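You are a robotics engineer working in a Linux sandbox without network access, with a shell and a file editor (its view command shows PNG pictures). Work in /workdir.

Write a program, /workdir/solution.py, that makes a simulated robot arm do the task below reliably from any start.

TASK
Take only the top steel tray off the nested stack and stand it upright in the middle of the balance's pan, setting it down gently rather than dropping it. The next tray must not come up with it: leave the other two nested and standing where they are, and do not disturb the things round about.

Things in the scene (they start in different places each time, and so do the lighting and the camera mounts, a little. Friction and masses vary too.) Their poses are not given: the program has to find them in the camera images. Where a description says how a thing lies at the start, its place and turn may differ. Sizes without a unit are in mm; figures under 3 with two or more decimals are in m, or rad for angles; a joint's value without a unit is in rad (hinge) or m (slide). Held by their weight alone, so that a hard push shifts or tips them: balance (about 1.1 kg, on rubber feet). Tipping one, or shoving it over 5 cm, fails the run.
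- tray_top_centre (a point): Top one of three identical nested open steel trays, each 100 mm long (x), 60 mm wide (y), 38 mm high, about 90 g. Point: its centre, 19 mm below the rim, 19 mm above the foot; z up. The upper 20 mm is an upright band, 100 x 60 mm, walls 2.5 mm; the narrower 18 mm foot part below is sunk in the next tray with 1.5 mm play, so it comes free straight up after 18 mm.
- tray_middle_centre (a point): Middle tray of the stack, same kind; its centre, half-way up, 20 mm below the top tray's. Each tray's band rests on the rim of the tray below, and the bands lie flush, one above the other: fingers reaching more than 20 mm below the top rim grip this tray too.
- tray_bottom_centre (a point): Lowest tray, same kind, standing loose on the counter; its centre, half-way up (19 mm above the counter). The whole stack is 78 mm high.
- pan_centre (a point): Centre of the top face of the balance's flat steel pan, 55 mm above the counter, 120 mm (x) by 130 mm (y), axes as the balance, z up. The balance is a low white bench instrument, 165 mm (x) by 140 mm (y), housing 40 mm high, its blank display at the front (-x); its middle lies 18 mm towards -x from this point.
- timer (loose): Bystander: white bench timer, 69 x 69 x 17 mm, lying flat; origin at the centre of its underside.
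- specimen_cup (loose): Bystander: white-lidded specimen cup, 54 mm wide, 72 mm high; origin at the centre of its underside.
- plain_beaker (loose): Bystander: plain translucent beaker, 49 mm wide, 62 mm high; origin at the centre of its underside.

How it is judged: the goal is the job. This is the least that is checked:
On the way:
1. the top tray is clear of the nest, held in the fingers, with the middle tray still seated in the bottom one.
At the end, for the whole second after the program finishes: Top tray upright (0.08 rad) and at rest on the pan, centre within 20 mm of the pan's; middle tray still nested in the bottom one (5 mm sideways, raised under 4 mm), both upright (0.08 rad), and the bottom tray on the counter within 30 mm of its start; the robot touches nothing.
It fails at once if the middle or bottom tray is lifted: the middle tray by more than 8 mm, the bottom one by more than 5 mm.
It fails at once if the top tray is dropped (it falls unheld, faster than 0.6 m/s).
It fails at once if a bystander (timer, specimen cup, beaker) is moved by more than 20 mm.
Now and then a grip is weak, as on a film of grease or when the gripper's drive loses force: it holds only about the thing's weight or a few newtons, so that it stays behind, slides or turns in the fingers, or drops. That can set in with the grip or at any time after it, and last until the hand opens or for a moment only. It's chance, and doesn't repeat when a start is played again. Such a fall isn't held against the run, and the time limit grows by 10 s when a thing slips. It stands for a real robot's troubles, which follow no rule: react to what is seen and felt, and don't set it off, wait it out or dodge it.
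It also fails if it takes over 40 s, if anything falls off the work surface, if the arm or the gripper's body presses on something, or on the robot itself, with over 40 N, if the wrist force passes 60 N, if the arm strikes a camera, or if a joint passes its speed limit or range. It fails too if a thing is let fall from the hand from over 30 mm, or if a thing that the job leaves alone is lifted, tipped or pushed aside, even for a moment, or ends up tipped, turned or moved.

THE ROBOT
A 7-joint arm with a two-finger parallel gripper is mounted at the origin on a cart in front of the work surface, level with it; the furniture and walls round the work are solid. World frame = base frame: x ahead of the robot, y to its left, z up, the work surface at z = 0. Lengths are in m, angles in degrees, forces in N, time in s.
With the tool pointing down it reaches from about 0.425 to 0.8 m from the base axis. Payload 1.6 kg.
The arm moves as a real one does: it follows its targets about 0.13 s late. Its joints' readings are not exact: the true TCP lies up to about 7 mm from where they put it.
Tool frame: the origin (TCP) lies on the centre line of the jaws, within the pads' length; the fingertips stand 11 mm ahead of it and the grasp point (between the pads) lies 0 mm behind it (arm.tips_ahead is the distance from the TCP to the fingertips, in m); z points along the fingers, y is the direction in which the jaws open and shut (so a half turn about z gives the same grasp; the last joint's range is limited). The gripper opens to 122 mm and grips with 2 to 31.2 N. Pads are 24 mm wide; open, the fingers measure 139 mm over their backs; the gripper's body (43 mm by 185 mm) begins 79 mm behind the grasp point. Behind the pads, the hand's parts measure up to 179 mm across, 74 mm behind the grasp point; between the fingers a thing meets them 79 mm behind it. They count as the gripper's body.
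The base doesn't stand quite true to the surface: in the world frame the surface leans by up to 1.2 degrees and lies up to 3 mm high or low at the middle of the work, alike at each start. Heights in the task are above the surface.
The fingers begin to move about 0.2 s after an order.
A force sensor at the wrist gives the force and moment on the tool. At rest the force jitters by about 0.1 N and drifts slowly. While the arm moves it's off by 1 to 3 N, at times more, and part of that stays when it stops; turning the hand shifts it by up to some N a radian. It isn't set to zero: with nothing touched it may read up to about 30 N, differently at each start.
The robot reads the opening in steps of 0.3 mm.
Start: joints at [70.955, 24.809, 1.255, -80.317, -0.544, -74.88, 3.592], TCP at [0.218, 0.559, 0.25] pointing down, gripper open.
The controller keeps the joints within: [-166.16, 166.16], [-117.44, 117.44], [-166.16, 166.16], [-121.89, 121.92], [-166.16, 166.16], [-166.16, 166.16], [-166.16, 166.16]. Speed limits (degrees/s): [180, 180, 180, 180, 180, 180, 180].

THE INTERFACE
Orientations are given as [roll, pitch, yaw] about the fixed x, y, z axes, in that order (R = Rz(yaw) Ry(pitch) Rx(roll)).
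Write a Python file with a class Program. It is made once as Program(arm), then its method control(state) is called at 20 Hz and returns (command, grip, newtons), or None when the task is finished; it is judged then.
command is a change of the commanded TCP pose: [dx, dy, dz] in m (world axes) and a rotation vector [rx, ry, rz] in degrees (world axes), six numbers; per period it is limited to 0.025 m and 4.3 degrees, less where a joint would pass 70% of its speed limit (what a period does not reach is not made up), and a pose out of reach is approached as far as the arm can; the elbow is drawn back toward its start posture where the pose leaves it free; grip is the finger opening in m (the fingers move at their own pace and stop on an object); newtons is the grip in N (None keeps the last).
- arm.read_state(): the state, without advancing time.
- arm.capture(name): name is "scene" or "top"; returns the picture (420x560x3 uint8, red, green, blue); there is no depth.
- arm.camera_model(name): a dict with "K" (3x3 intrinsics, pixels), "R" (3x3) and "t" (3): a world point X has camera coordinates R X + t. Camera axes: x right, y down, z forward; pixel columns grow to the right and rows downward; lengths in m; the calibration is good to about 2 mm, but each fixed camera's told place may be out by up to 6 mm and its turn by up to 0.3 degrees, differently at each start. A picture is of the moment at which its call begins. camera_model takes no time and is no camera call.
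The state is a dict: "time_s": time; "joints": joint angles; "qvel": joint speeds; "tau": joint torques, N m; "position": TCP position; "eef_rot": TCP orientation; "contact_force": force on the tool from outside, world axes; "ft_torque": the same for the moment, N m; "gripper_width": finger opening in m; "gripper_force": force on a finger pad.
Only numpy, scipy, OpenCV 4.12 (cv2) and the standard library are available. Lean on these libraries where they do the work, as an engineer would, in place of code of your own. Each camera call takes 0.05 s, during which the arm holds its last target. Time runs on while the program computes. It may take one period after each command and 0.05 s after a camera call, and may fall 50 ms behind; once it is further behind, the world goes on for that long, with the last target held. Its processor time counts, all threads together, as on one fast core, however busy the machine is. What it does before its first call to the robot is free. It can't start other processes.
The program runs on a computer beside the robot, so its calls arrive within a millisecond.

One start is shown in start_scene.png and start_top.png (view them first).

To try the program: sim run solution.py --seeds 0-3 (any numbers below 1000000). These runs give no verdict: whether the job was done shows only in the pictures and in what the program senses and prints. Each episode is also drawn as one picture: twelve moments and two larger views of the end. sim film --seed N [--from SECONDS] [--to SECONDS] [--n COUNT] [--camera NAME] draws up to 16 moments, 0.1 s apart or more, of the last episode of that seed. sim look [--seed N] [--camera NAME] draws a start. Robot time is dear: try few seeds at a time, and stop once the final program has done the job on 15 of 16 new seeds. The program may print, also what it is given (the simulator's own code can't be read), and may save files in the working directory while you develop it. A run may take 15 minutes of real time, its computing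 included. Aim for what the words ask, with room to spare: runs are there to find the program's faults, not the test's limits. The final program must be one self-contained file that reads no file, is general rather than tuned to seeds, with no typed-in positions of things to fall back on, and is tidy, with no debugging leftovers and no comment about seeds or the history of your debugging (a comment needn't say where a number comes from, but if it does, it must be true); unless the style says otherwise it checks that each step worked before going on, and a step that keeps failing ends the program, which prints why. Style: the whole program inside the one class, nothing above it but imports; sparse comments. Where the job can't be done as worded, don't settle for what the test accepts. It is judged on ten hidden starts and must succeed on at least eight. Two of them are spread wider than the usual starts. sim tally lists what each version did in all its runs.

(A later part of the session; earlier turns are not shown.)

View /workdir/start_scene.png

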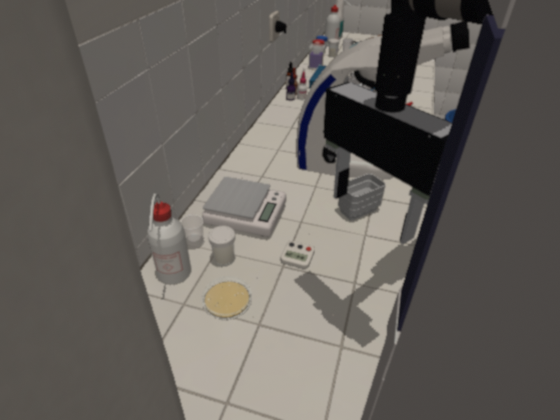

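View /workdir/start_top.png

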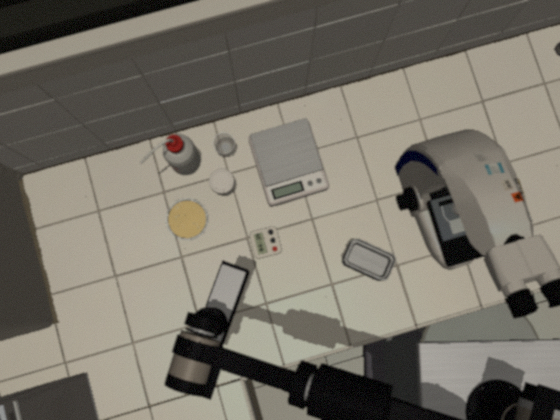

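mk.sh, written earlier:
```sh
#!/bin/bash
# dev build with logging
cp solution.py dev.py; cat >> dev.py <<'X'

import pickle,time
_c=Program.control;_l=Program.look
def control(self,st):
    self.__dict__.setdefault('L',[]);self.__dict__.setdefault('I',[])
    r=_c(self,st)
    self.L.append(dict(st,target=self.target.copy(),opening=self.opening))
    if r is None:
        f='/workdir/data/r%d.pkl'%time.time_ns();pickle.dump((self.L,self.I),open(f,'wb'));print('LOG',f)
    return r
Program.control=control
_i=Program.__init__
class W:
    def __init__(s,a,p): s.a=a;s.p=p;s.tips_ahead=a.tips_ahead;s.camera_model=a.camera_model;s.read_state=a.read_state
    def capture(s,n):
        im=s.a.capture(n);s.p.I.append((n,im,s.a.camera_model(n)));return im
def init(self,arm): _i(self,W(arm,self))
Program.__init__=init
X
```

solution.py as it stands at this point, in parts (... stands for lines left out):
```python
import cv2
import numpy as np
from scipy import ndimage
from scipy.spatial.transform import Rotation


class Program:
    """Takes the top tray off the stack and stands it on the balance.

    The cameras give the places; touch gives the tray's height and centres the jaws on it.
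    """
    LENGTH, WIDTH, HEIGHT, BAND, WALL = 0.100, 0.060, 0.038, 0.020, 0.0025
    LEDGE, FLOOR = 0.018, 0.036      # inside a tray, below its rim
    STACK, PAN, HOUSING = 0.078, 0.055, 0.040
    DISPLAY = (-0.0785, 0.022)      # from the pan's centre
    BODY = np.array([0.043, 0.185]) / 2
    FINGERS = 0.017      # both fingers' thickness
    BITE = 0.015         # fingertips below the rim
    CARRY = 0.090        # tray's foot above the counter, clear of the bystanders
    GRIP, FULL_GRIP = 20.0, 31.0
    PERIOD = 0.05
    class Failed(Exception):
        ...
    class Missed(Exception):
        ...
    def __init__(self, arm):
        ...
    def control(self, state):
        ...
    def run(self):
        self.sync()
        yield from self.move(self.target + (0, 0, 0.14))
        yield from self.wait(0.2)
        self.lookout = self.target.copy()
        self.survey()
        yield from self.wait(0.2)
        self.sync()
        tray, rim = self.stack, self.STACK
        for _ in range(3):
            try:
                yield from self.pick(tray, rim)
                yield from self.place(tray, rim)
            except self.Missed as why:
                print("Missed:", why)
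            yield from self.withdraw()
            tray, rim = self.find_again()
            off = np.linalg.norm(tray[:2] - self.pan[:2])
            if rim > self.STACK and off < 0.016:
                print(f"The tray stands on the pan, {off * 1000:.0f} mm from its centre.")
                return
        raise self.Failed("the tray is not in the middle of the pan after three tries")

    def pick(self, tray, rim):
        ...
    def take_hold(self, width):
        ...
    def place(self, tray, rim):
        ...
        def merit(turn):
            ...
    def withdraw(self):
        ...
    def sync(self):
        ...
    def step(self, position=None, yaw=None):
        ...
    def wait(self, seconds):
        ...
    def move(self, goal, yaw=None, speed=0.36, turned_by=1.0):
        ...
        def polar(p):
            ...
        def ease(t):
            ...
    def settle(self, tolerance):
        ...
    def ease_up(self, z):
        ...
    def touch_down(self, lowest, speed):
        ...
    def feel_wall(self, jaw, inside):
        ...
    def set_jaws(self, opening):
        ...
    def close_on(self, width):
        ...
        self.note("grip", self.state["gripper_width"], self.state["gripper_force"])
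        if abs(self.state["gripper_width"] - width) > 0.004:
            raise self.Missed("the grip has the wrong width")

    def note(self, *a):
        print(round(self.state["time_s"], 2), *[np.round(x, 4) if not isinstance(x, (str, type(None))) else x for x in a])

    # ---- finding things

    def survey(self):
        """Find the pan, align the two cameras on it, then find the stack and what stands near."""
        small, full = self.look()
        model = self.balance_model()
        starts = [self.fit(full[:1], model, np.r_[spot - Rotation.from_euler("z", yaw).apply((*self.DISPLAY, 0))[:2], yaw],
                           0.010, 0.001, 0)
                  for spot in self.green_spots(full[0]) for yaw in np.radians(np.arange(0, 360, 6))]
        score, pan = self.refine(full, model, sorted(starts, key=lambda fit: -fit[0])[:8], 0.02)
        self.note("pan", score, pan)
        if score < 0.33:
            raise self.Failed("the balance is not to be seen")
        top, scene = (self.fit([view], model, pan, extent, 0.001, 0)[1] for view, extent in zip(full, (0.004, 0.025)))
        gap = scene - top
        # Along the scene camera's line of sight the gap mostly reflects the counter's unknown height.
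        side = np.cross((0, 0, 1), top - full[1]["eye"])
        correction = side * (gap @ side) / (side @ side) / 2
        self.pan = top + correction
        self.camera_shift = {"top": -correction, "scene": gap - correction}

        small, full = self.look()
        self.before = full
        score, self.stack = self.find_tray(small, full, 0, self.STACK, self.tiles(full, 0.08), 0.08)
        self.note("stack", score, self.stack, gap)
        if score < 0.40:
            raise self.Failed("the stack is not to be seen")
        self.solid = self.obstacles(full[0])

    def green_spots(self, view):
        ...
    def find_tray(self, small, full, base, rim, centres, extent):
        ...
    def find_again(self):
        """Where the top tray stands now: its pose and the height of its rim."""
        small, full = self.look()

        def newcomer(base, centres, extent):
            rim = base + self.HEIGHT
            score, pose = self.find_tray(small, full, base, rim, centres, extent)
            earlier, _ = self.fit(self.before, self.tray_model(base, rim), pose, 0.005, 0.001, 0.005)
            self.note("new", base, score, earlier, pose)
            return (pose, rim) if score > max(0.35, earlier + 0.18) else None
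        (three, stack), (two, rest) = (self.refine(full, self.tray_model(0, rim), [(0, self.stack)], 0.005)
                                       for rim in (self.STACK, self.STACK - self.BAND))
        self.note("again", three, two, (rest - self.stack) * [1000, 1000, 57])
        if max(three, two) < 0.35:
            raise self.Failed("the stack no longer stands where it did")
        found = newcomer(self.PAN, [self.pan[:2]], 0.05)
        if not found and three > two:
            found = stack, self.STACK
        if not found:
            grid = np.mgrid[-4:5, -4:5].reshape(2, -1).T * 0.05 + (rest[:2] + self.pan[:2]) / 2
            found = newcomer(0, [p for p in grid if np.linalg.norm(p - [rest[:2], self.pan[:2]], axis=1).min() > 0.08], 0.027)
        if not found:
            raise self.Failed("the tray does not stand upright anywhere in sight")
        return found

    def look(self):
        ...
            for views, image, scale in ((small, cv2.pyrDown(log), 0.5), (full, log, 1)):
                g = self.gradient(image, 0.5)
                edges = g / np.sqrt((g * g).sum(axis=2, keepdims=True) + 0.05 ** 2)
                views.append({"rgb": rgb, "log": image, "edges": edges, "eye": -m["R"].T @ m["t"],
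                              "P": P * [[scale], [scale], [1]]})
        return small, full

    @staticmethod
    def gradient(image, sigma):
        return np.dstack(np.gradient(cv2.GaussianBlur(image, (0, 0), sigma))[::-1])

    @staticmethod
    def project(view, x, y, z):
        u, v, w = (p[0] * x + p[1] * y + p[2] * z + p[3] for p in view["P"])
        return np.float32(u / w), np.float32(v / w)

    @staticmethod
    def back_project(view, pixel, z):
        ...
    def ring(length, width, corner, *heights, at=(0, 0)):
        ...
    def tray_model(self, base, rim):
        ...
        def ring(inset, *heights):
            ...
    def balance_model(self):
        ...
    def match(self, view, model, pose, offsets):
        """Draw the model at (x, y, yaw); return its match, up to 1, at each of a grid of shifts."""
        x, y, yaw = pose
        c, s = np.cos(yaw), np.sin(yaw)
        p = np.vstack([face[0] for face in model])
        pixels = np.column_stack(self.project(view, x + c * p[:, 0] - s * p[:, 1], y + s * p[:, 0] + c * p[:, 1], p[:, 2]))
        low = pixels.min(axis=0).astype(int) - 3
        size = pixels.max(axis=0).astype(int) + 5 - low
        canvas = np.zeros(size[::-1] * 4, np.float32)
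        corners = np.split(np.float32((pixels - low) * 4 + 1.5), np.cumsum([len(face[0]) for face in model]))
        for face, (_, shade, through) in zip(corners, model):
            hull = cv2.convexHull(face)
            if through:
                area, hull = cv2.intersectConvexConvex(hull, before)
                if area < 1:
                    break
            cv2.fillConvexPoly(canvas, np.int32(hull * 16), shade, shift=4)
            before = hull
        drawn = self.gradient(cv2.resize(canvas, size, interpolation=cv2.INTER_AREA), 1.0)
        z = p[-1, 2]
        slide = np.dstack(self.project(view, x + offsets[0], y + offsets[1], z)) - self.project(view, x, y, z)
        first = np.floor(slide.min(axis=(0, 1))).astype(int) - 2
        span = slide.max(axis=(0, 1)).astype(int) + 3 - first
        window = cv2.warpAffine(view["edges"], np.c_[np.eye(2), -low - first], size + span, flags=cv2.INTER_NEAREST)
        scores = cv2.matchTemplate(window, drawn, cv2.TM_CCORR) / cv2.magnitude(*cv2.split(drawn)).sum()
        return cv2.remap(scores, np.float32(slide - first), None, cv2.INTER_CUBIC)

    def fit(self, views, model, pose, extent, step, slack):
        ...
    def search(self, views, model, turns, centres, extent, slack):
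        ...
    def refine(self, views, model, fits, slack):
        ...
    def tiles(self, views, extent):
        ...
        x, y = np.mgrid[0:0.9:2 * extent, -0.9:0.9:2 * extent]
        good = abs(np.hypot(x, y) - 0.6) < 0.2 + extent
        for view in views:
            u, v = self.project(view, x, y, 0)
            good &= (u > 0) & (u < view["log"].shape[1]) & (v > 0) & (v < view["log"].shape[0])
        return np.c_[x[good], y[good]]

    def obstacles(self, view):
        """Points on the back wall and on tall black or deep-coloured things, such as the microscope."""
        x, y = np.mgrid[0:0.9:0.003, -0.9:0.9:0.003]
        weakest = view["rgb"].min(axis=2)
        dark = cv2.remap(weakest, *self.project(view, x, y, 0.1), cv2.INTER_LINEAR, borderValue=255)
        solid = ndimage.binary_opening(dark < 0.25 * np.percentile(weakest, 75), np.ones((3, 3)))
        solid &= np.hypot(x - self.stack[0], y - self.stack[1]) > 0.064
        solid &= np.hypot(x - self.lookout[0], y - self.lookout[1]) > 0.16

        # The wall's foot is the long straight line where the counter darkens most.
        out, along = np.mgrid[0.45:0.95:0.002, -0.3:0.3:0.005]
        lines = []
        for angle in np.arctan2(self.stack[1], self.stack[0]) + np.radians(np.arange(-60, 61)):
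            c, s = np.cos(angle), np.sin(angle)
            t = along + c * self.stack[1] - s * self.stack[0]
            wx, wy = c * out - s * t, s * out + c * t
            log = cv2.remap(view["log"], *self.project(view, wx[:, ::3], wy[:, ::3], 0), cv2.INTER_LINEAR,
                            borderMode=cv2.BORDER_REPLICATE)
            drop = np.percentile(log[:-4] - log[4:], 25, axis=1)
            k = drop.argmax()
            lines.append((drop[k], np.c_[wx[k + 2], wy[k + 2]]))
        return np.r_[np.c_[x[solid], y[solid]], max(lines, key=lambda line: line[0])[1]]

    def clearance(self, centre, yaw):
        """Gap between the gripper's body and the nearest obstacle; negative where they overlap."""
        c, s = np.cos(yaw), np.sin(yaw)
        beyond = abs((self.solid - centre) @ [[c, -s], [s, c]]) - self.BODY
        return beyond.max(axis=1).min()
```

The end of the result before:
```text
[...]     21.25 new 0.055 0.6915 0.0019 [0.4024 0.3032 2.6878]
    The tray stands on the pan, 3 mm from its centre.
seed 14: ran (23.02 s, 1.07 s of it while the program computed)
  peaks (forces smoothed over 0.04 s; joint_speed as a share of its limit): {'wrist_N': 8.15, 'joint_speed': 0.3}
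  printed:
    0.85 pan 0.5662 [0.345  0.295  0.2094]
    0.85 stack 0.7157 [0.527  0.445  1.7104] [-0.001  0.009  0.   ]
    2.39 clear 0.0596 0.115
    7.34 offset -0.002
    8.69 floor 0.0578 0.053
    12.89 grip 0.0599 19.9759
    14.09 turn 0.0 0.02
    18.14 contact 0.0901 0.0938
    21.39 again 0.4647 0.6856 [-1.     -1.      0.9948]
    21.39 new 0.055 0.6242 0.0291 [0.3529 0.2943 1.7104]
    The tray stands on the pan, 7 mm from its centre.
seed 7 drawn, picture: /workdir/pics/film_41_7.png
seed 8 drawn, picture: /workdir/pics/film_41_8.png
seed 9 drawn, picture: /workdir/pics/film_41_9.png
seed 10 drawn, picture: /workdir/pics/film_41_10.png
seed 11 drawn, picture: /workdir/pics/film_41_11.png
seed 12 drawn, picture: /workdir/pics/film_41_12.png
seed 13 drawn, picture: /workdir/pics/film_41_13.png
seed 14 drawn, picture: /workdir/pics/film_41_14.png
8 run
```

```bash
cd /workdir; cat > inj.sh <<'E'
bash mk.sh; cat >> dev.py <<X
_s=Program.step
def step(self,position=None,yaw=None):
    if self.held and not hasattr(self,'done'):
        f=np.linalg.norm(self.state['position'][:2]-self.stack[:2])/np.linalg.norm(self.pan[:2]-self.stack[:2])
        if f>$2: self.done=0;self.opening=self.held+0.01
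    if getattr(self,'done',99)<99:
        self.done+=1
        if self.done==4: self.opening=self.held-0.02;self.done=99
    return _s(self,position,yaw)
Program.step=step
X
sim run dev.py --seeds $1 | grep -v LOG
E
bash inj.sh 7 0.15; bash inj.sh 8 0.4;  bash inj.sh 14 0.55
```

```text
seed 7: ran (40.41 s, 1.61 s of it while the program computed)
  peaks (forces smoothed over 0.04 s; joint_speed as a share of its limit): {'wrist_N': 8.22, 'joint_speed': 0.32}
  printed:
    0.85 pan 0.6733 [0.2829 0.3389 0.2793]
    0.85 stack 0.888 [0.596  0.322  1.7802] [-0.011  0.014  0.   ]
    2.24 clear 0.0308 0.0527
    7.54 offset -0.0023
    8.84 floor 0.058 0.053
    13.04 grip 0.0599 19.8998
    14.24 turn 0.0 0.02
    Missed: the tray slipped from the fingers
    18.49 again 0.6279 0.8842 [-2. -1.  0.]
    18.49 new 0.055 0.2935 0.2955 [0.3067 0.369  1.85  ]
    18.49 new 0 0.8462 0.023 [0.4759 0.3665 1.693 ]
    18.49 clear 0.1197 0.0582
    24.49 offset -0.0038
    25.94 floor 0.0165 0.013
    30.04 grip 0.0599 19.9636
    31.94 turn 0.0 0.02
    35.69 contact 0.0895 0.0925
    38.74 again 0.6283 0.8843 [-2. -1.  0.]
    38.74 new 0.055 0.7905 0.0228 [0.2807 0.335  1.693 ]
    The tray stands on the pan, 3 mm from its centre.
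seed 7 drawn, picture: /workdir/pics/film_42_7.png
1 run
seed 8: stopped at 40.00 s: out of time (40.0 s, 2.14 s of it while the program computed)
  peaks (forces smoothed over 0.04 s; joint_speed as a share of its limit): {'wrist_N': 15.21, 'joint_speed': 0.39}
  printed:
    0.85 pan 0.6999 [0.5617 0.366  6.1959]
    0.85 stack 0.779 [0.315 0.32  1.85 ] [0.006 0.003 0.   ]
    2.68 clear 0.0713 0.0573
    7.63 offset 0.0
    9.13 floor 0.0534 0.053
    13.13 grip 0.0599 19.9507
    14.33 turn 0.0 0.02
    Missed: the tray slipped from the fingers
    19.13 again 0.5335 0.7684 [0. 0. 0.]
    19.13 new 0.055 0.1625 0.1612 [ 0.5434  0.333  -0.0524]
    19.13 new 0 0.7605 -0.0119 [0.4072 0.418  1.2043]
    19.13 clear 0.1326 0.0885
    25.29 offset -0.002
    26.74 floor 0.0158 0.013
    30.84 grip 0.0599 14.0454
    The grip is weak; gripping again.
    34.24 grip 0.0599 19.9786
    36.14 turn 0.0 0.02
    39.34 contact 0.0942 0.0918
seed 8 drawn, picture: /workdir/pics/film_43_8.png
1 run
seed 14: ran (37.53 s, 1.27 s of it while the program computed)
  peaks (forces smoothed over 0.04 s; joint_speed as a share of its limit): {'wrist_N': 12.84, 'joint_speed': 0.3}
  printed:
    0.85 pan 0.5662 [0.345  0.295  0.2094]
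    0.85 stack 0.7165 [0.527  0.445  1.7104] [-0.001  0.009  0.   ]
    2.52 clear 0.0596 0.115
    7.47 offset -0.002
    8.82 floor 0.0578 0.053
    13.03 grip 0.0599 19.9757
    14.22 turn 0.0 0.02
    Missed: the tray slipped from the fingers
    18.82 again 0.4676 0.6871 [-1.     -1.      0.9948]
    18.82 new 0.055 0.4722 0.1592 [0.3839 0.3233 1.7104]
    18.82 clear 0.0927 0.0217
    23.58 offset 0.0038
    25.13 floor 0.0698 0.068
    29.13 grip 0.0599 19.9963
    30.08 turn 0.0 0.02
    32.68 contact 0.0901 0.0908
    35.93 again 0.4682 0.6872 [-1.     -1.      0.9948]
    35.93 new 0.055 0.6179 0.0292 [0.3469 0.2933 1.693 ]
    The tray stands on the pan, 1 mm from its centre.
seed 14 drawn, picture: /workdir/pics/film_44_14.png
1 run
```

```bash
cd /workdir; cp solution.py with_notes.py; python3 - <<'E'
exec(open('ed.py').read())
import re
sub("    def note(","    # ---- finding","")
s=re.sub(r"(?m)^ +self\.note\(.*\n","",s)
rep('''        if max(three, two) < 0.35:''','''        self.stack_moved = np.linalg.norm(rest[:2] - self.stack[:2])
        if max(three, two) < 0.35:''')
rep('''print(f"The tray stands on the pan, {off * 1000:.0f} mm from its centre.")''','''print(f"The tray stands {off * 1000:.0f} mm from the pan's centre, "
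                      f"the other two {self.stack_moved * 1000:.0f} mm from their start.")''')
rep('''        starts = [self.fit(full[:1], model, np.r_[spot - Rotation.from_euler("z", yaw).apply((*self.DISPLAY, 0))[:2], yaw],
                           0.010, 0.001, 0)
                  for spot in self.green_spots(full[0]) for yaw in np.radians(np.arange(0, 360, 6))]
''','''        guesses = [np.r_[spot - self.rotation(yaw) @ self.DISPLAY, yaw]
                   for spot in self.green_spots(full[0]) for yaw in np.radians(np.arange(0, 360, 6))]
        starts = [self.fit(full[:1], model, guess, 0.010, 0.001, 0) for guess in guesses]
''')
rep("from scipy.spatial.transform import Rotation\n","")
rep('''    @staticmethod
    def gradient''','''    # ---- matching drawn models to the pictures

    @staticmethod
    def rotation(yaw):
        return np.array([[np.cos(yaw), -np.sin(yaw)], [np.sin(yaw), np.cos(yaw)]])

    @staticmethod
    def gradient''')
rep('''        c, s = np.cos(yaw), np.sin(yaw)
        p = np.vstack([face[0] for face in model])
        pixels = np.column_stack(self.project(view, x + c * p[:, 0] - s * p[:, 1], y + s * p[:, 0] + c * p[:, 1], p[:, 2]))
''','''        p = np.vstack([face[0] for face in model])
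        pixels = np.column_stack(self.project(view, *(p[:, :2] @ self.rotation(yaw).T + (x, y)).T, p[:, 2]))
''')
rep('''        c, s = np.cos(yaw), np.sin(yaw)
        beyond = abs((self.solid - centre) @ [[c, -s], [s, c]]) - self.BODY''','''        beyond = abs((self.solid - centre) @ self.rotation(yaw)) - self.BODY''')
rep("    def obstacles(","    # ---- room for the hand\n\n    def obstacles(")
save()
E
cat solution.py; awk 'length>120{print FILENAME": "FNR}' solution.py
```

```text
import cv2
import numpy as np
from scipy import ndimage


class Program:
    """Takes the top tray off the stack and stands it on the balance.

    The cameras give the places; touch gives the tray's height and centres the jaws on it.
    """

    LENGTH, WIDTH, HEIGHT, BAND, WALL = 0.100, 0.060, 0.038, 0.020, 0.0025
    LEDGE, FLOOR = 0.018, 0.036      # inside a tray, below its rim
    STACK, PAN, HOUSING = 0.078, 0.055, 0.040
    DISPLAY = (-0.0785, 0.022)      # from the pan's centre
    BODY = np.array([0.043, 0.185]) / 2
    FINGERS = 0.017      # both fingers' thickness
    BITE = 0.015         # fingertips below the rim
    CARRY = 0.090        # tray's foot above the counter, clear of the bystanders
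    GRIP, FULL_GRIP = 20.0, 31.0
    PERIOD = 0.05

    class Failed(Exception):
        pass

    class Missed(Exception):
        """A step went wrong in a way that a new look and a new grip may mend."""

    def __init__(self, arm):
        self.arm = arm
        self.camera_shift = {"top": np.zeros(3), "scene": np.zeros(3)}
        self.opening, self.newtons = 0.0, 5.0
        self.gripping, self.held = False, None
        self.steps = self.run()

    def control(self, state):
        self.state = state
        try:
            return next(self.steps, None)
        except self.Failed as why:
            print("Stopped:", why)
            return None

    # ---- the job

    def run(self):
        self.sync()
        yield from self.move(self.target + (0, 0, 0.14))
        yield from self.wait(0.2)
        self.lookout = self.target.copy()
        self.survey()
        yield from self.wait(0.2)
        self.sync()
        tray, rim = self.stack, self.STACK
        for _ in range(3):
            try:
                yield from self.pick(tray, rim)
                yield from self.place(tray, rim)
            except self.Missed as why:
                print("Missed:", why)
            yield from self.withdraw()
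            tray, rim = self.find_again()
            off = np.linalg.norm(tray[:2] - self.pan[:2])
            if rim > self.STACK and off < 0.016:
                print(f"The tray stands {off * 1000:.0f} mm from the pan's centre, "
                      f"the other two {self.stack_moved * 1000:.0f} mm from their start.")
                return
        raise self.Failed("the tray is not in the middle of the pan after three tries")

    def pick(self, tray, rim):
        tips = self.arm.tips_ahead
        across, along = self.clearance(tray[:2], tray[2]), self.clearance(tray[:2], tray[2] + np.pi / 2)
        yaw, width = (tray[2] + np.pi / 2, self.LENGTH) if across < 0.008 and along > across else (tray[2], self.WIDTH)
        bearing = np.arctan2(tray[1], tray[0])
        yaw = bearing + (yaw - bearing + np.pi / 2) % np.pi - np.pi / 2
        jaw = np.array([-np.sin(yaw), np.cos(yaw), 0])

        inside = width - 2 * self.WALL - self.FINGERS
        self.opening, self.newtons = 0.0, 2.0
        yield from self.move((*tray[:2], self.STACK + tips + 0.05), yaw, turned_by=0.75)
        self.opening = inside - 0.034
        yield from self.move((*tray[:2], rim + tips + 0.012), speed=0.15)
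        for depth in (0.009, 0.016):
            if (yield from self.touch_down(rim + tips - depth, 0.035)) is not None:
                raise self.Missed("the fingers do not enter the tray")
            offset = yield from self.feel_wall(jaw, inside)
            if offset is not None:
                break
        else:
            raise self.Missed("no tray wall felt")
        self.opening = 0.0
        yield from self.move(self.target + offset * jaw, speed=0.05)
        yield from self.wait(0.15)

        expected = rim + tips - self.FLOOR
        floor = yield from self.touch_down(expected - 0.016, 0.025)
        if floor is None:
            raise self.Missed("no tray floor felt")
        on_ledge = floor > expected + 0.013
        self.grip_z = floor + (self.LEDGE if on_ledge else self.FLOOR) - self.BITE
        yield from self.move((*self.target[:2], self.grip_z + self.BITE + 0.009), speed=0.1)
        yield from self.take_hold(width)
        yield from self.move((*self.target[:2], self.grip_z + max(0.025, self.CARRY + self.HEIGHT - rim)), speed=0.09)

    def take_hold(self, width):
        """Grip the band and try a short lift; if the grip feels weak, put the tray back and grip anew."""
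        for _ in range(3):
            yield from self.set_jaws(width + 0.022)
            if (yield from self.touch_down(self.grip_z - 0.006, 0.035)) is not None:
                raise self.Missed("a finger landed on something")
            yield from self.ease_up(self.grip_z)
            yield from self.settle(0.001)
            yield from self.close_on(width)
            yield from self.move(self.target + (0, 0, 0.008), speed=0.05)
            yield from self.wait(0.15)
            if self.state["gripper_force"] > 0.7 * self.GRIP:
                self.held = width
                return
            print("The grip is weak; gripping again.")
            yield from self.touch_down(self.grip_z, 0.02)
        raise self.Missed("the grip stays weak")

    def place(self, tray, rim):
        # The hand's offset from where the cameras saw the tray applies at the pan as well.
        goal = self.pan[:2] + self.target[:2] - tray[:2]
        down = self.grip_z + self.PAN + self.HEIGHT - rim
        path = np.linspace(tray[:2], self.pan[:2], 6)

        def merit(turn):
            gaps = [self.clearance(p, self.yaw + turn * k / 5) for k, p in enumerate(path)]
            return min(*gaps[1:], 0.020) - 0.008 * abs(turn)
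        turn = max(np.radians(np.arange(-90, 91, 10)), key=merit)
        if rim > self.STACK:
            turn = 0
        yield from self.move((*goal, self.target[2]), self.yaw + turn, speed=0.22)
        yield from self.wait(0.2)
        for _ in range(3):
            contact = yield from self.touch_down(down - 0.010, 0.02)
            if contact is None or contact < down + 0.005:
                return
            # Early contact: the tray hangs low or askew. A light grip lets it come to lie flat.
            self.held, self.newtons = None, 4.0
            yield from self.wait(0.3)

    def withdraw(self):
        """Let go, rise, and leave both cameras a free view."""
        if self.gripping:
            self.gripping, self.held = False, None
            yield from self.set_jaws(self.state["gripper_width"] + 0.022)
        yield from self.move(self.target + (0, 0, 0.02), speed=0.05)
        yield from self.move((*self.target[:2], max(self.target[2], 0.15)), speed=0.2)
        self.opening = 0.0
        yield from self.move(self.lookout)
        yield from self.wait(0.2)

    # ---- motion and touch

    def sync(self):
        self.target = np.array(self.state["position"])
        self.yaw = np.radians(self.state["eef_rot"][2])

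    def step(self, position=None, yaw=None):
        """One period towards a new target, watching that a held tray is still there."""
        position = self.target if position is None else np.array(position)
        yaw = self.yaw if yaw is None else yaw
        command = np.r_[position - self.target, 0, 0, np.degrees(yaw - self.yaw)]
        self.target, self.yaw = position, yaw
        yield command, self.opening, self.newtons
        if self.held and self.state["gripper_width"] < self.held - 0.004:
            raise self.Missed("the tray slipped from the fingers")
        if self.held and self.state["gripper_force"] < 0.7 * self.newtons:
            self.newtons = self.FULL_GRIP

    def wait(self, seconds):
        for _ in range(round(seconds / self.PERIOD)):
            yield from self.step()

    def move(self, goal, yaw=None, speed=0.36, turned_by=1.0):
        """A smooth move that arcs round the base; speed is the peak."""
        def polar(p):
            return np.array([np.hypot(p[0], p[1]), np.arctan2(p[1], p[0]), p[2]])

        def ease(t):
            return (1 - np.cos(np.pi * min(t, 1))) / 2
        start, end, first = polar(self.target), polar(goal), self.yaw
        turn = 0 if yaw is None else yaw - first
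        distance = np.linalg.norm(goal - self.target)
        seconds = max(np.pi / 2 * max(distance / speed, abs(turn) / 1.4 / turned_by), np.sqrt(distance * 3))
        count = int(seconds / self.PERIOD) + 1
        for t in np.arange(1, count + 1) / count:
            r, bearing, z = start + (end - start) * ease(t)
            yield from self.step((r * np.cos(bearing), r * np.sin(bearing), z), first + turn * ease(t / turned_by))

    def settle(self, tolerance):
        for _ in range(25):
            error = np.linalg.norm(self.state["position"] - self.target)
            if error < tolerance:
                return
            yield from self.step()
        if error > 0.005:
            self.sync()
            raise self.Missed("the arm does not reach its target")

    def ease_up(self, z):
        """Turn from sinking to rising by a short step: a long one would swerve while a joint sticks."""
        yield from self.step((*self.target[:2], z))
        yield from self.wait(0.2)
        for _ in range(25):
            if self.state["position"][2] > z - 0.003:
                return
            yield from self.step()

    def touch_down(self, lowest, speed):
        """Descend until something is felt and return the TCP's height there, or None at lowest."""
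        forces = [self.state["contact_force"][2]]
        lagging = 4
        while lagging:
            lagging -= self.target[2] <= lowest
            yield from self.step((*self.target[:2], max(lowest, self.target[2] - speed * self.PERIOD)))
            forces.append(self.state["contact_force"][2])
            if forces[-1] - np.median(forces[-16:]) > 3.0:
                height = self.state["position"][2]
                yield from self.step((*self.target[:2], height))
                return height
        return None

    def feel_wall(self, jaw, inside):
        """Spread the fingers in the tray until they meet a wall: its centre's offset along jaw, or None."""
        self.opening = inside - 0.034
        yield from self.settle(0.002)
        axis = np.cross((0, 0, -1), jaw)
        moments = []
        while self.opening < inside + 0.007:
            self.opening += 0.0009
            yield from self.step()
            moments.append(self.state["ft_torque"] @ axis)
            if self.state["gripper_force"] > 0.8 and self.state["gripper_width"] > inside - 0.003:
                return 0.0
            if len(moments) > 4 and self.state["gripper_force"] > 0.02:
                push = np.mean(moments[-2:]) - np.median(moments[-14:-2])
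                if abs(push) > 0.018:
                    return np.sign(push) * max(inside - self.state["gripper_width"], 0) / 2
        self.opening = inside - 0.034
        yield from self.wait(0.4)
        return None

    def set_jaws(self, opening):
        self.opening = min(opening, 0.121)
        for _ in range(30):
            yield from self.step()
            if abs(self.state["gripper_width"] - self.opening) < 0.002:
                return
        raise self.Failed("the fingers do not open")

    def close_on(self, width):
        self.gripping, self.newtons = True, 4.0
        for opening in np.arange(width + 0.010, width - 0.008, -0.002):
            self.opening = opening
            yield from self.step()
        self.opening, self.newtons = width - 0.020, self.GRIP
        yield from self.wait(0.35)
        if abs(self.state["gripper_width"] - width) > 0.004:
            raise self.Missed("the grip has the wrong width")

    # ---- finding things

    def survey(self):
        """Find the pan, align the two cameras on it, then find the stack and what stands near."""
        small, full = self.look()
        model = self.balance_model()
        guesses = [np.r_[spot - self.rotation(yaw) @ self.DISPLAY, yaw]
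                   for spot in self.green_spots(full[0]) for yaw in np.radians(np.arange(0, 360, 6))]
        starts = [self.fit(full[:1], model, guess, 0.010, 0.001, 0) for guess in guesses]
        score, pan = self.refine(full, model, sorted(starts, key=lambda fit: -fit[0])[:8], 0.02)
        if score < 0.33:
            raise self.Failed("the balance is not to be seen")
        top, scene = (self.fit([view], model, pan, extent, 0.001, 0)[1] for view, extent in zip(full, (0.004, 0.025)))
        gap = scene - top
        # Along the scene camera's line of sight the gap mostly reflects the counter's unknown height.
        side = np.cross((0, 0, 1), top - full[1]["eye"])
        correction = side * (gap @ side) / (side @ side) / 2
        self.pan = top + correction
        self.camera_shift = {"top": -correction, "scene": gap - correction}

        small, full = self.look()
        self.before = full
        score, self.stack = self.find_tray(small, full, 0, self.STACK, self.tiles(full, 0.08), 0.08)
        if score < 0.40:
            raise self.Failed("the stack is not to be seen")
        self.solid = self.obstacles(full[0])

    def green_spots(self, view):
        """Places within reach that are greener than their surroundings, as the display is."""
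        log = np.log(view["rgb"] + 30)
        red, green, blue = cv2.split(cv2.GaussianBlur(log, (0, 0), 2) - cv2.GaussianBlur(log, (0, 0), 12))
        greenness = cv2.GaussianBlur(np.minimum(green - red, green - blue), (0, 0), 6)
        v, u = np.nonzero(greenness == ndimage.maximum_filter(greenness, 25))
        spots = [self.back_project(view, (u[k], v[k]), self.HOUSING) for k in np.argsort(-greenness[v, u])]
        return [p for p in spots if 0.3 < np.hypot(*p) < 0.85][:4]

    def find_tray(self, small, full, base, rim, centres, extent):
        model = self.tray_model(base, rim)
        return self.refine(full, model, self.search(small, model, range(0, 180, 15), centres, extent, 0.006), 0.005)

    def find_again(self):
        """Where the top tray stands now: its pose and the height of its rim."""
        small, full = self.look()

        def newcomer(base, centres, extent):
            rim = base + self.HEIGHT
            score, pose = self.find_tray(small, full, base, rim, centres, extent)
            earlier, _ = self.fit(self.before, self.tray_model(base, rim), pose, 0.005, 0.001, 0.005)
            return (pose, rim) if score > max(0.35, earlier + 0.18) else None
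        (three, stack), (two, rest) = (self.refine(full, self.tray_model(0, rim), [(0, self.stack)], 0.005)
                                       for rim in (self.STACK, self.STACK - self.BAND))
        self.stack_moved = np.linalg.norm(rest[:2] - self.stack[:2])
        if max(three, two) < 0.35:
            raise self.Failed("the stack no longer stands where it did")
        found = newcomer(self.PAN, [self.pan[:2]], 0.05)
        if not found and three > two:
            found = stack, self.STACK
        if not found:
            grid = np.mgrid[-4:5, -4:5].reshape(2, -1).T * 0.05 + (rest[:2] + self.pan[:2]) / 2
            found = newcomer(0, [p for p in grid if np.linalg.norm(p - [rest[:2], self.pan[:2]], axis=1).min() > 0.08], 0.027)
        if not found:
            raise self.Failed("the tray does not stand upright anywhere in sight")
        return found

    def look(self):
        """Both cameras' averaged pictures and edge fields, at half and at full size."""
        small, full = [], []
        for name, shift in self.camera_shift.items():
            rgb = np.mean([self.arm.capture(name) for _ in range(2)], axis=0, dtype=np.float32)
            m = self.arm.camera_model(name)
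            P = m["K"] @ np.c_[m["R"], m["t"] + m["R"] @ shift]
            log = np.log(rgb.mean(axis=2) + 8)
            for views, image, scale in ((small, cv2.pyrDown(log), 0.5), (full, log, 1)):
                g = self.gradient(image, 0.5)
                edges = g / np.sqrt((g * g).sum(axis=2, keepdims=True) + 0.05 ** 2)
                views.append({"rgb": rgb, "log": image, "edges": edges, "eye": -m["R"].T @ m["t"],
                              "P": P * [[scale], [scale], [1]]})
        return small, full

    # ---- matching drawn models to the pictures

    @staticmethod
    def rotation(yaw):
        return np.array([[np.cos(yaw), -np.sin(yaw)], [np.sin(yaw), np.cos(yaw)]])

    @staticmethod
    def gradient(image, sigma):
        return np.dstack(np.gradient(cv2.GaussianBlur(image, (0, 0), sigma))[::-1])

    @staticmethod
    def project(view, x, y, z):
        u, v, w = (p[0] * x + p[1] * y + p[2] * z + p[3] for p in view["P"])
        return np.float32(u / w), np.float32(v / w)

    @staticmethod
    def back_project(view, pixel, z):
        P = view["P"]
        point = np.linalg.solve(np.c_[P[:, :2], P[:, 2] * z + P[:, 3]], np.r_[pixel, 1])
        return point[:2] / point[2]

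    @staticmethod
    def ring(length, width, corner, *heights, at=(0, 0)):
        """Outline of a rounded rectangle at each of the heights."""
        a = np.radians((np.arange(4)[:, None] * 90 + [1, 30, 60, 89]).ravel())
        n = np.c_[np.cos(a), np.sin(a)]
        xy = at + np.sign(n) * (np.array([length, width]) / 2 - corner) + corner * n
        return np.vstack([np.c_[xy, np.full(len(xy), z)] for z in heights])

    def tray_model(self, base, rim):
        """Convex faces in painting order: outline, log brightness, seen through the face before."""
        def ring(inset, *heights):
            return self.ring(self.LENGTH - 2 * inset, self.WIDTH - 2 * inset, 0.013 - inset, *heights)
        shoulder, level, wall = base + self.HEIGHT - self.BAND, -0.25, -0.9
        return [(ring(0.004, base, shoulder), wall, False), (ring(0, shoulder, rim), wall, False),
                (ring(0, rim), level, False), (ring(self.WALL, rim), wall, False),
                (ring(self.WALL, rim - self.LEDGE), level, True), (ring(0.0072, rim - self.LEDGE), wall, True),
                (ring(0.0072, rim - self.FLOOR), level, True)]

    def balance_model(self):
        top, panel = self.HOUSING, self.DISPLAY[0]
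        return [(self.ring(0.165, 0.140, 0.012, 0.004, top - 0.006, at=(-0.018, 0)), -0.3, False),
                (self.ring(0.160, 0.135, 0.010, top, at=(-0.018, 0)), 0, False),
                (self.ring(0.024, 0.070, 0.001, top, at=self.DISPLAY), -1.5, False),
                (self.ring(0.018, 0.064, 0.001, top, at=self.DISPLAY), -0.5, False),
                (self.ring(0.011, 0.011, 0.0055, top, at=(panel, -0.029)), -0.6, False),
                (self.ring(0.011, 0.011, 0.0055, top, at=(panel, -0.049)), -0.6, False),
                (self.ring(0.120, 0.130, 0.005, self.PAN - 0.005, self.PAN), -0.6, False),
                (self.ring(0.120, 0.130, 0.005, self.PAN), -0.2, False)]

    def match(self, view, model, pose, offsets):
        """Draw the model at (x, y, yaw); return its match, up to 1, at each of a grid of shifts."""
        x, y, yaw = pose
        p = np.vstack([face[0] for face in model])
        pixels = np.column_stack(self.project(view, *(p[:, :2] @ self.rotation(yaw).T + (x, y)).T, p[:, 2]))
        low = pixels.min(axis=0).astype(int) - 3
        size = pixels.max(axis=0).astype(int) + 5 - low
        canvas = np.zeros(size[::-1] * 4, np.float32)
        corners = np.split(np.float32((pixels - low) * 4 + 1.5), np.cumsum([len(face[0]) for face in model]))
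        for face, (_, shade, through) in zip(corners, model):
            hull = cv2.convexHull(face)
            if through:
                area, hull = cv2.intersectConvexConvex(hull, before)
                if area < 1:
                    break
            cv2.fillConvexPoly(canvas, np.int32(hull * 16), shade, shift=4)
            before = hull
        drawn = self.gradient(cv2.resize(canvas, size, interpolation=cv2.INTER_AREA), 1.0)
        z = p[-1, 2]
        slide = np.dstack(self.project(view, x + offsets[0], y + offsets[1], z)) - self.project(view, x, y, z)
        first = np.floor(slide.min(axis=(0, 1))).astype(int) - 2
        span = slide.max(axis=(0, 1)).astype(int) + 3 - first
        window = cv2.warpAffine(view["edges"], np.c_[np.eye(2), -low - first], size + span, flags=cv2.INTER_NEAREST)
        scores = cv2.matchTemplate(window, drawn, cv2.TM_CCORR) / cv2.magnitude(*cv2.split(drawn)).sum()
        return cv2.remap(scores, np.float32(slide - first), None, cv2.INTER_CUBIC)

    def fit(self, views, model, pose, extent, step, slack):
        """Best score and pose within extent; the second camera may disagree by slack."""
        offsets = np.mgrid[-extent:extent + step / 2:step, -extent:extent + step / 2:step]
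        total = self.match(views[0], model, pose, offsets)
        for view in views[1:]:
            total = (total + ndimage.maximum_filter(self.match(view, model, pose, offsets), 1 + 2 * round(slack / step))) / 2
        i, j = np.unravel_index(total.argmax(), total.shape)
        return total[i, j], pose + np.r_[offsets[:, i, j], 0]

    def search(self, views, model, turns, centres, extent, slack):
        """The best few poses in the squares round the centres."""
        fits = [self.fit(views, model, np.r_[centre, yaw], extent, 0.003, slack)
                for centre in centres for yaw in np.radians(turns)]
        return sorted(fits, key=lambda fit: -fit[0])[:8]

    def refine(self, views, model, fits, slack):
        for keep, turns, extent in ((2, (-5, 0, 5), 0.012), (1, (-4, -2, 0, 2, 4), 0.008), (1, (-1, 0, 1), 0.008)):
            fits = [max((self.fit(views, model, pose + (0, 0, turn), extent + slack, 0.001, slack)
                         for turn in np.radians(turns)), key=lambda fit: fit[0]) for _, pose in fits]
            fits = sorted(fits, key=lambda fit: -fit[0])[:keep]
        return fits[0]

    def tiles(self, views, extent):
        """Centres of the squares that cover what is both within reach and in view."""
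        x, y = np.mgrid[0:0.9:2 * extent, -0.9:0.9:2 * extent]
        good = abs(np.hypot(x, y) - 0.6) < 0.2 + extent
        for view in views:
            u, v = self.project(view, x, y, 0)
            good &= (u > 0) & (u < view["log"].shape[1]) & (v > 0) & (v < view["log"].shape[0])
        return np.c_[x[good], y[good]]

    # ---- room for the hand

    def obstacles(self, view):
        """Points on the back wall and on tall black or deep-coloured things, such as the microscope."""
        x, y = np.mgrid[0:0.9:0.003, -0.9:0.9:0.003]
        weakest = view["rgb"].min(axis=2)
        dark = cv2.remap(weakest, *self.project(view, x, y, 0.1), cv2.INTER_LINEAR, borderValue=255)
        solid = ndimage.binary_opening(dark < 0.25 * np.percentile(weakest, 75), np.ones((3, 3)))
        solid &= np.hypot(x - self.stack[0], y - self.stack[1]) > 0.064
        solid &= np.hypot(x - self.lookout[0], y - self.lookout[1]) > 0.16

        # The wall's foot is the long straight line where the counter darkens most.
        out, along = np.mgrid[0.45:0.95:0.002, -0.3:0.3:0.005]
        lines = []
        for angle in np.arctan2(self.stack[1], self.stack[0]) + np.radians(np.arange(-60, 61)):
            c, s = np.cos(angle), np.sin(angle)
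            t = along + c * self.stack[1] - s * self.stack[0]
            wx, wy = c * out - s * t, s * out + c * t
            log = cv2.remap(view["log"], *self.project(view, wx[:, ::3], wy[:, ::3], 0), cv2.INTER_LINEAR,
                            borderMode=cv2.BORDER_REPLICATE)
            drop = np.percentile(log[:-4] - log[4:], 25, axis=1)
            k = drop.argmax()
            lines.append((drop[k], np.c_[wx[k + 2], wy[k + 2]]))
        return np.r_[np.c_[x[solid], y[solid]], max(lines, key=lambda line: line[0])[1]]

    def clearance(self, centre, yaw):
        """Gap between the gripper's body and the nearest obstacle; negative where they overlap."""
        beyond = abs((self.solid - centre) @ self.rotation(yaw)) - self.BODY
        return beyond.max(axis=1).min()
solution.py: 324
solution.py: 425
```

```bash
cd /workdir; python3 - <<'E'
exec(open('ed.py').read())
rep('''speed=0.05)
        yield from self.wait(0.15)

        expected''','''speed=0.05)
        yield from self.set_jaws(0.0)

        expected''')
rep("the fingers do not open","the fingers do not move as ordered")
rep('''        solid &= np.hypot(x - self.stack[0], y - self.stack[1]) > 0.064
''','''        for z in (0, self.STACK):
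            centre = self.back_project(view, self.project(view, *self.stack[:2], z), 0.1)
            solid &= np.hypot(x - centre[0], y - centre[1]) > 0.060
''')
rep('''            found = newcomer(0, [p for p in grid if np.linalg.norm(p - [rest[:2], self.pan[:2]], axis=1).min() > 0.08], 0.027)
''','''            free = np.minimum(np.linalg.norm(grid - rest[:2], axis=1), np.linalg.norm(grid - self.pan[:2], axis=1))
            found = newcomer(0, grid[free > 0.08], 0.027)
''')
rep('''            total = (total + ndimage.maximum_filter(self.match(view, model, pose, offsets), 1 + 2 * round(slack / step))) / 2
''','''            second = ndimage.maximum_filter(self.match(view, model, pose, offsets), 1 + 2 * round(slack / step))
            total = (total + second) / 2
''')
rep('''        turn = max(np.radians(np.arange(-90, 91, 10)), key=merit)
        if rim > self.STACK:
            turn = 0
''','''        turn = 0 if rim > self.STACK else max(np.radians(np.arange(-90, 91, 10)), key=merit)
''')
rep("        small, full = self.look()\n        model = self.balance_model()","        _, full = self.look()\n        model = self.balance_model()")
rep("    BODY = np.array([0.043, 0.185]) / 2\n","    BODY = np.array([0.043, 0.185]) / 2      # the gripper body's half sizes\n")
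rep("    class Failed(Exception):\n        pass",'    class Failed(Exception):\n        """The job cannot go on."""')
save()
E
sim run solution.py --seeds 1000-1007
```

```text
seed 1000: ran (26.69 s, 1.24 s of it while the program computed)
  peaks (forces smoothed over 0.04 s; joint_speed as a share of its limit): {'wrist_N': 8.95, 'joint_speed': 0.3}
  printed:
    The grip is weak; gripping again.
    The tray stands 1 mm from the pan's centre, the other two 1 mm from their start.
seed 1001: ran (22.7 s, 1.1 s of it while the program computed)
  peaks (forces smoothed over 0.04 s; joint_speed as a share of its limit): {'wrist_N': 11.04, 'joint_speed': 0.44}
  printed:
    The tray stands 2 mm from the pan's centre, the other two 1 mm from their start.
seed 1002: ran (23.36 s, 1.26 s of it while the program computed)
  peaks (forces smoothed over 0.04 s; joint_speed as a share of its limit): {'wrist_N': 11.3, 'joint_speed': 0.28}
  printed:
    The tray stands 10 mm from the pan's centre, the other two 1 mm from their start.
seed 1003: ran (22.63 s, 1.13 s of it while the program computed)
  peaks (forces smoothed over 0.04 s; joint_speed as a share of its limit): {'wrist_N': 10.35, 'joint_speed': 0.32}
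  printed:
    The tray stands 4 mm from the pan's centre, the other two 0 mm from their start.
seed 1004: ran (25.04 s, 1.24 s of it while the program computed)
  peaks (forces smoothed over 0.04 s; joint_speed as a share of its limit): {'wrist_N': 12.74, 'joint_speed': 0.4}
  printed:
    The tray stands 2 mm from the pan's centre, the other two 1 mm from their start.
seed 1005: ran (22.02 s, 1.07 s of it while the program computed)
  peaks (forces smoothed over 0.04 s; joint_speed as a share of its limit): {'wrist_N': 14.98, 'joint_speed': 0.48}
  printed:
    The tray stands 0 mm from the pan's centre, the other two 0 mm from their start.
seed 1006: ran (26.77 s, 1.02 s of it while the program computed)
  peaks (forces smoothed over 0.04 s; joint_speed as a share of its limit): {'wrist_N': 6.97, 'joint_speed': 0.24}
  printed:
    The grip is weak; gripping again.
    The tray stands 1 mm from the pan's centre, the other two 1 mm from their start.
seed 1007: ran (23.62 s, 1.22 s of it while the program computed)
  peaks (forces smoothed over 0.04 s; joint_speed as a share of its limit): {'wrist_N': 5.49, 'joint_speed': 0.24}
  printed:
    The tray stands 3 mm from the pan's centre, the other two 1 mm from their start.
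seed 1000 drawn, picture: /workdir/pics/film_52_1000.png
seed 1001 drawn, picture: /workdir/pics/film_52_1001.png
seed 1002 drawn, picture: /workdir/pics/film_52_1002.png
seed 1003 drawn, picture: /workdir/pics/film_52_1003.png
seed 1004 drawn, picture: /workdir/pics/film_52_1004.png
seed 1005 drawn, picture: /workdir/pics/film_52_1005.png
seed 1006 drawn, picture: /workdir/pics/film_52_1006.png
seed 1007 drawn, picture: /workdir/pics/film_52_1007.png
8 run
```

```bash
cd /workdir; sim run solution.py --seeds 1008-1015 | grep -v drawn; python3 - <<'E'
import cv2,glob,numpy as np
T=[];S=[]
for s in range(1000,1016):
    im=cv2.imread(sorted(glob.glob(f'pics/film_*_{s}.png'))[-1])
    a=cv2.resize(im[675+60:675+360,200:480],(224,240));b=im[675+110:675+350,600+170:600+430][:, :226]
    b=cv2.resize(im[675+110:675+330,600+170:600+450],(300,240));c=np.hstack([a,b]);cv2.putText(c,str(s),(2,16),0,.6,(0,0,255),2);T.append(c)
cv2.imwrite('m0.png',np.vstack([np.hstack(T[i:i+4]) for i in range(0,16,4)]))
E
sim tally
```

View /workdir/m0.png

```text
seed 1008: ran (23.56 s, 1.41 s of it while the program computed)
  peaks (forces smoothed over 0.04 s; joint_speed as a share of its limit): {'wrist_N': 10.4, 'joint_speed': 0.25}
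  printed:
    The tray stands 4 mm from the pan's centre, the other two 1 mm from their start.
seed 1009: ran (23.82 s, 1.42 s of it while the program computed)
  peaks (forces smoothed over 0.04 s; joint_speed as a share of its limit): {'wrist_N': 11.87, 'joint_speed': 0.34}
  printed:
    The tray stands 3 mm from the pan's centre, the other two 2 mm from their start.
seed 1010: ran (22.37 s, 1.12 s of it while the program computed)
  peaks (forces smoothed over 0.04 s; joint_speed as a share of its limit): {'wrist_N': 6.33, 'joint_speed': 0.24}
  printed:
    The tray stands 2 mm from the pan's centre, the other two 4 mm from their start.
seed 1011: ran (22.93 s, 1.03 s of it while the program computed)
  peaks (forces smoothed over 0.04 s; joint_speed as a share of its limit): {'wrist_N': 6.77, 'joint_speed': 0.24}
  printed:
    The tray stands 4 mm from the pan's centre, the other two 1 mm from their start.
seed 1012: ran (23.62 s, 0.97 s of it while the program computed)
  peaks (forces smoothed over 0.04 s; joint_speed as a share of its limit): {'wrist_N': 15.67, 'joint_speed': 0.43}
  printed:
    The tray stands 9 mm from the pan's centre, the other two 2 mm from their start.
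seed 1013: ran (23.94 s, 1.24 s of it while the program computed)
  peaks (forces smoothed over 0.04 s; joint_speed as a share of its limit): {'wrist_N': 9.59, 'joint_speed': 0.52}
  printed:
    The tray stands 0 mm from the pan's centre, the other two 0 mm from their start.
seed 1014: ran (23.06 s, 1.41 s of it while the program computed)
  peaks (forces smoothed over 0.04 s; joint_speed as a share of its limit): {'wrist_N': 8.56, 'joint_speed': 0.26}
  printed:
    The tray stands 3 mm from the pan's centre, the other two 2 mm from their start.
seed 1015: ran (21.54 s, 1.64 s of it while the program computed)
  peaks (forces smoothed over 0.04 s; joint_speed as a share of its limit): {'wrist_N': 7.44, 'joint_speed': 0.36}
  printed:
    The tray stands 4 mm from the pan's centre, the other two 4 mm from their start.
8 run
version 1, grab.py: 8 runs, on seeds 0-7; peak wrist force 2 N, highest fall 0 mm, largest shift of a thing to be left alone 0 mm
version 2, grab.py: 12 runs, on seeds 106,110-111,123,128-129,132,135,140-141,144,146; peak wrist force 3 N, highest fall 0 mm, largest shift of a thing to be left alone 0 mm
version 3, tt.py: 1 runs, on seeds 0; peak wrist force 2 N, highest fall 0 mm, largest shift of a thing to be left alone 0 mm
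version 4, dev.py: 2 runs, on seeds 0,129; peak wrist force 12 N, highest fall 0 mm, largest shift of a thing to be left alone 3 mm
version 5, dev.py: 4 runs, on seeds 1-4; peak wrist force 12 N, highest fall 0 mm, largest shift of a thing to be left alone 2 mm
version 6, dev.py: 6 runs, on seeds 1,5-7,123,144; peak wrist force 12 N, highest fall 0 mm, largest shift of a thing to be left alone 9 mm
version 7, dev.py: 8 runs, on seeds 7-14; peak wrist force 15 N, highest fall 0 mm, largest shift of a thing to be left alone 2 mm
version 8, dev.py: 1 runs, on seeds 7; peak wrist force 8 N, highest fall 58 mm, largest shift of a thing to be left alone 3 mm
version 9, dev.py: 1 runs, on seeds 8; peak wrist force 15 N, highest fall 22 mm, largest shift of a thing to be left alone 0 mm
version 10, dev.py: 1 runs, on seeds 14; peak wrist force 13 N, highest fall 30 mm, largest shift of a thing to be left alone 2 mm
version 11, solution.py as it stands: 16 runs, on seeds 1000-1015; peak wrist force 16 N, highest fall 0 mm, largest shift of a thing to be left alone 3 mm
```

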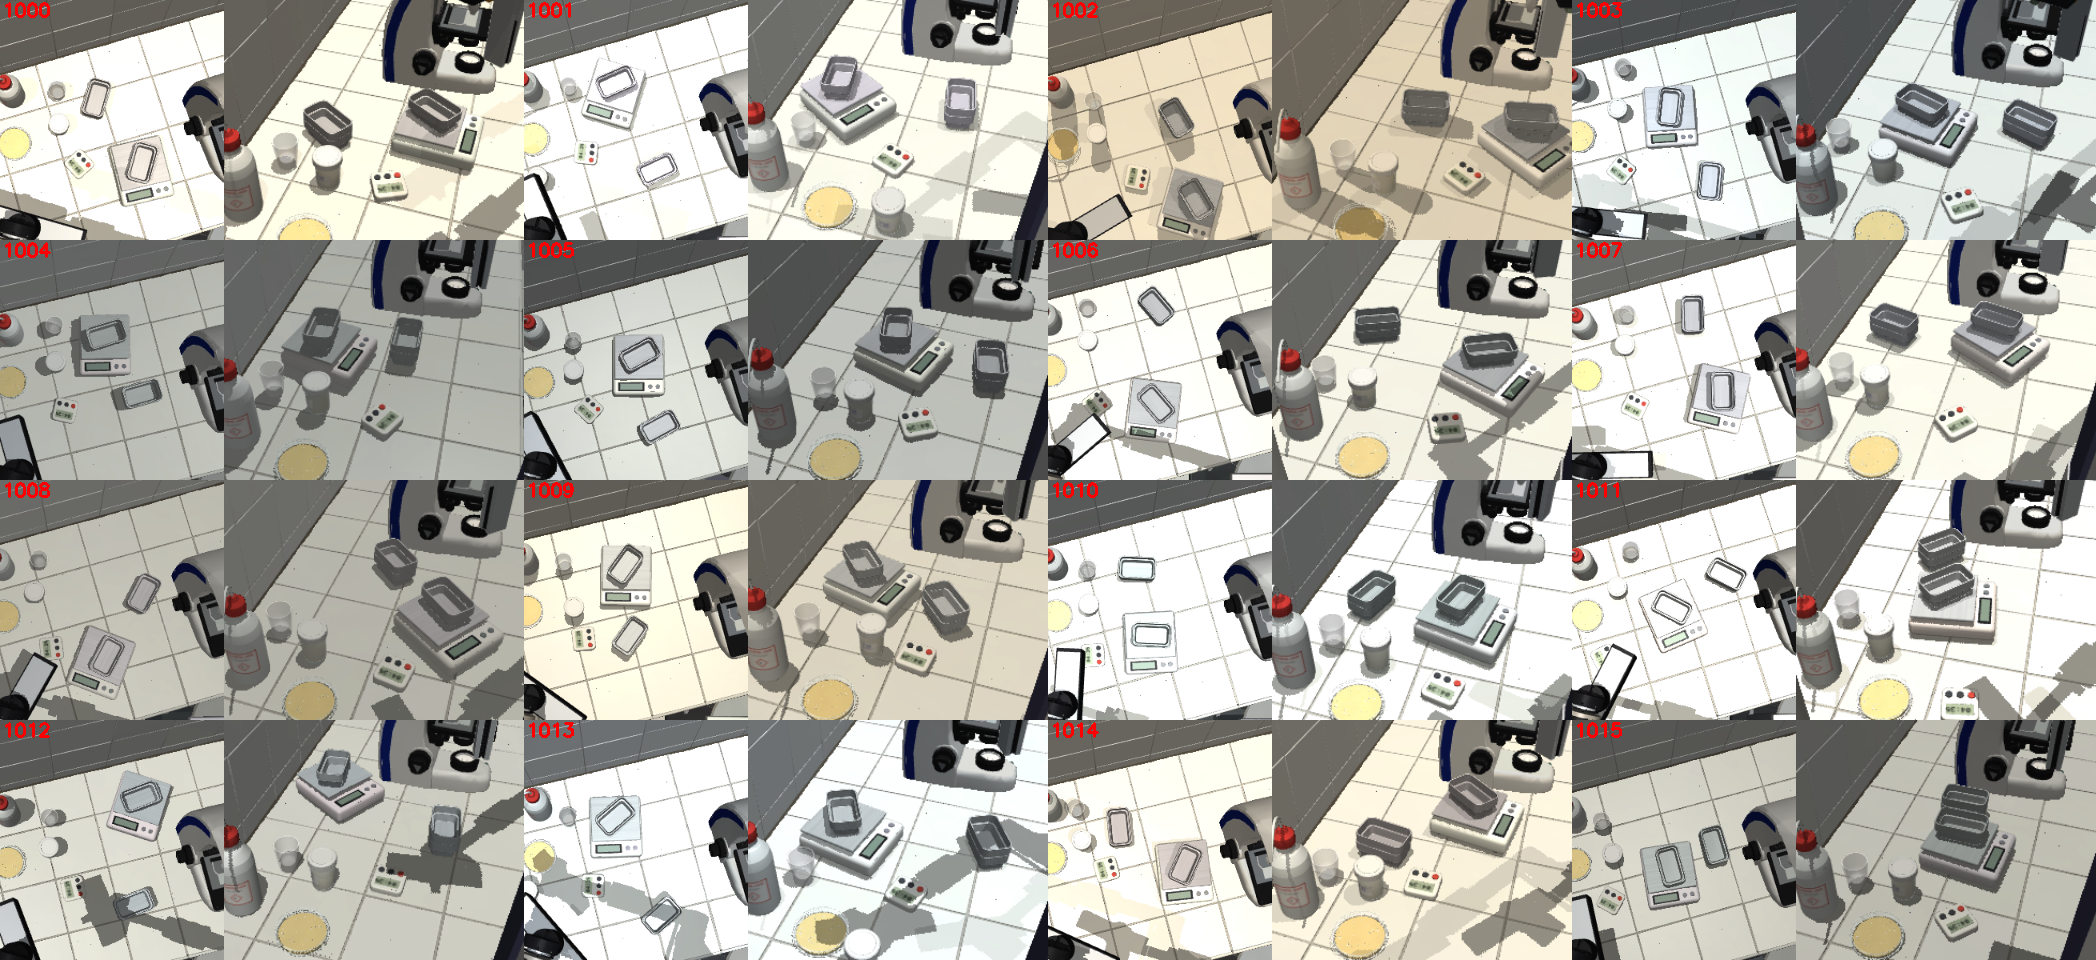

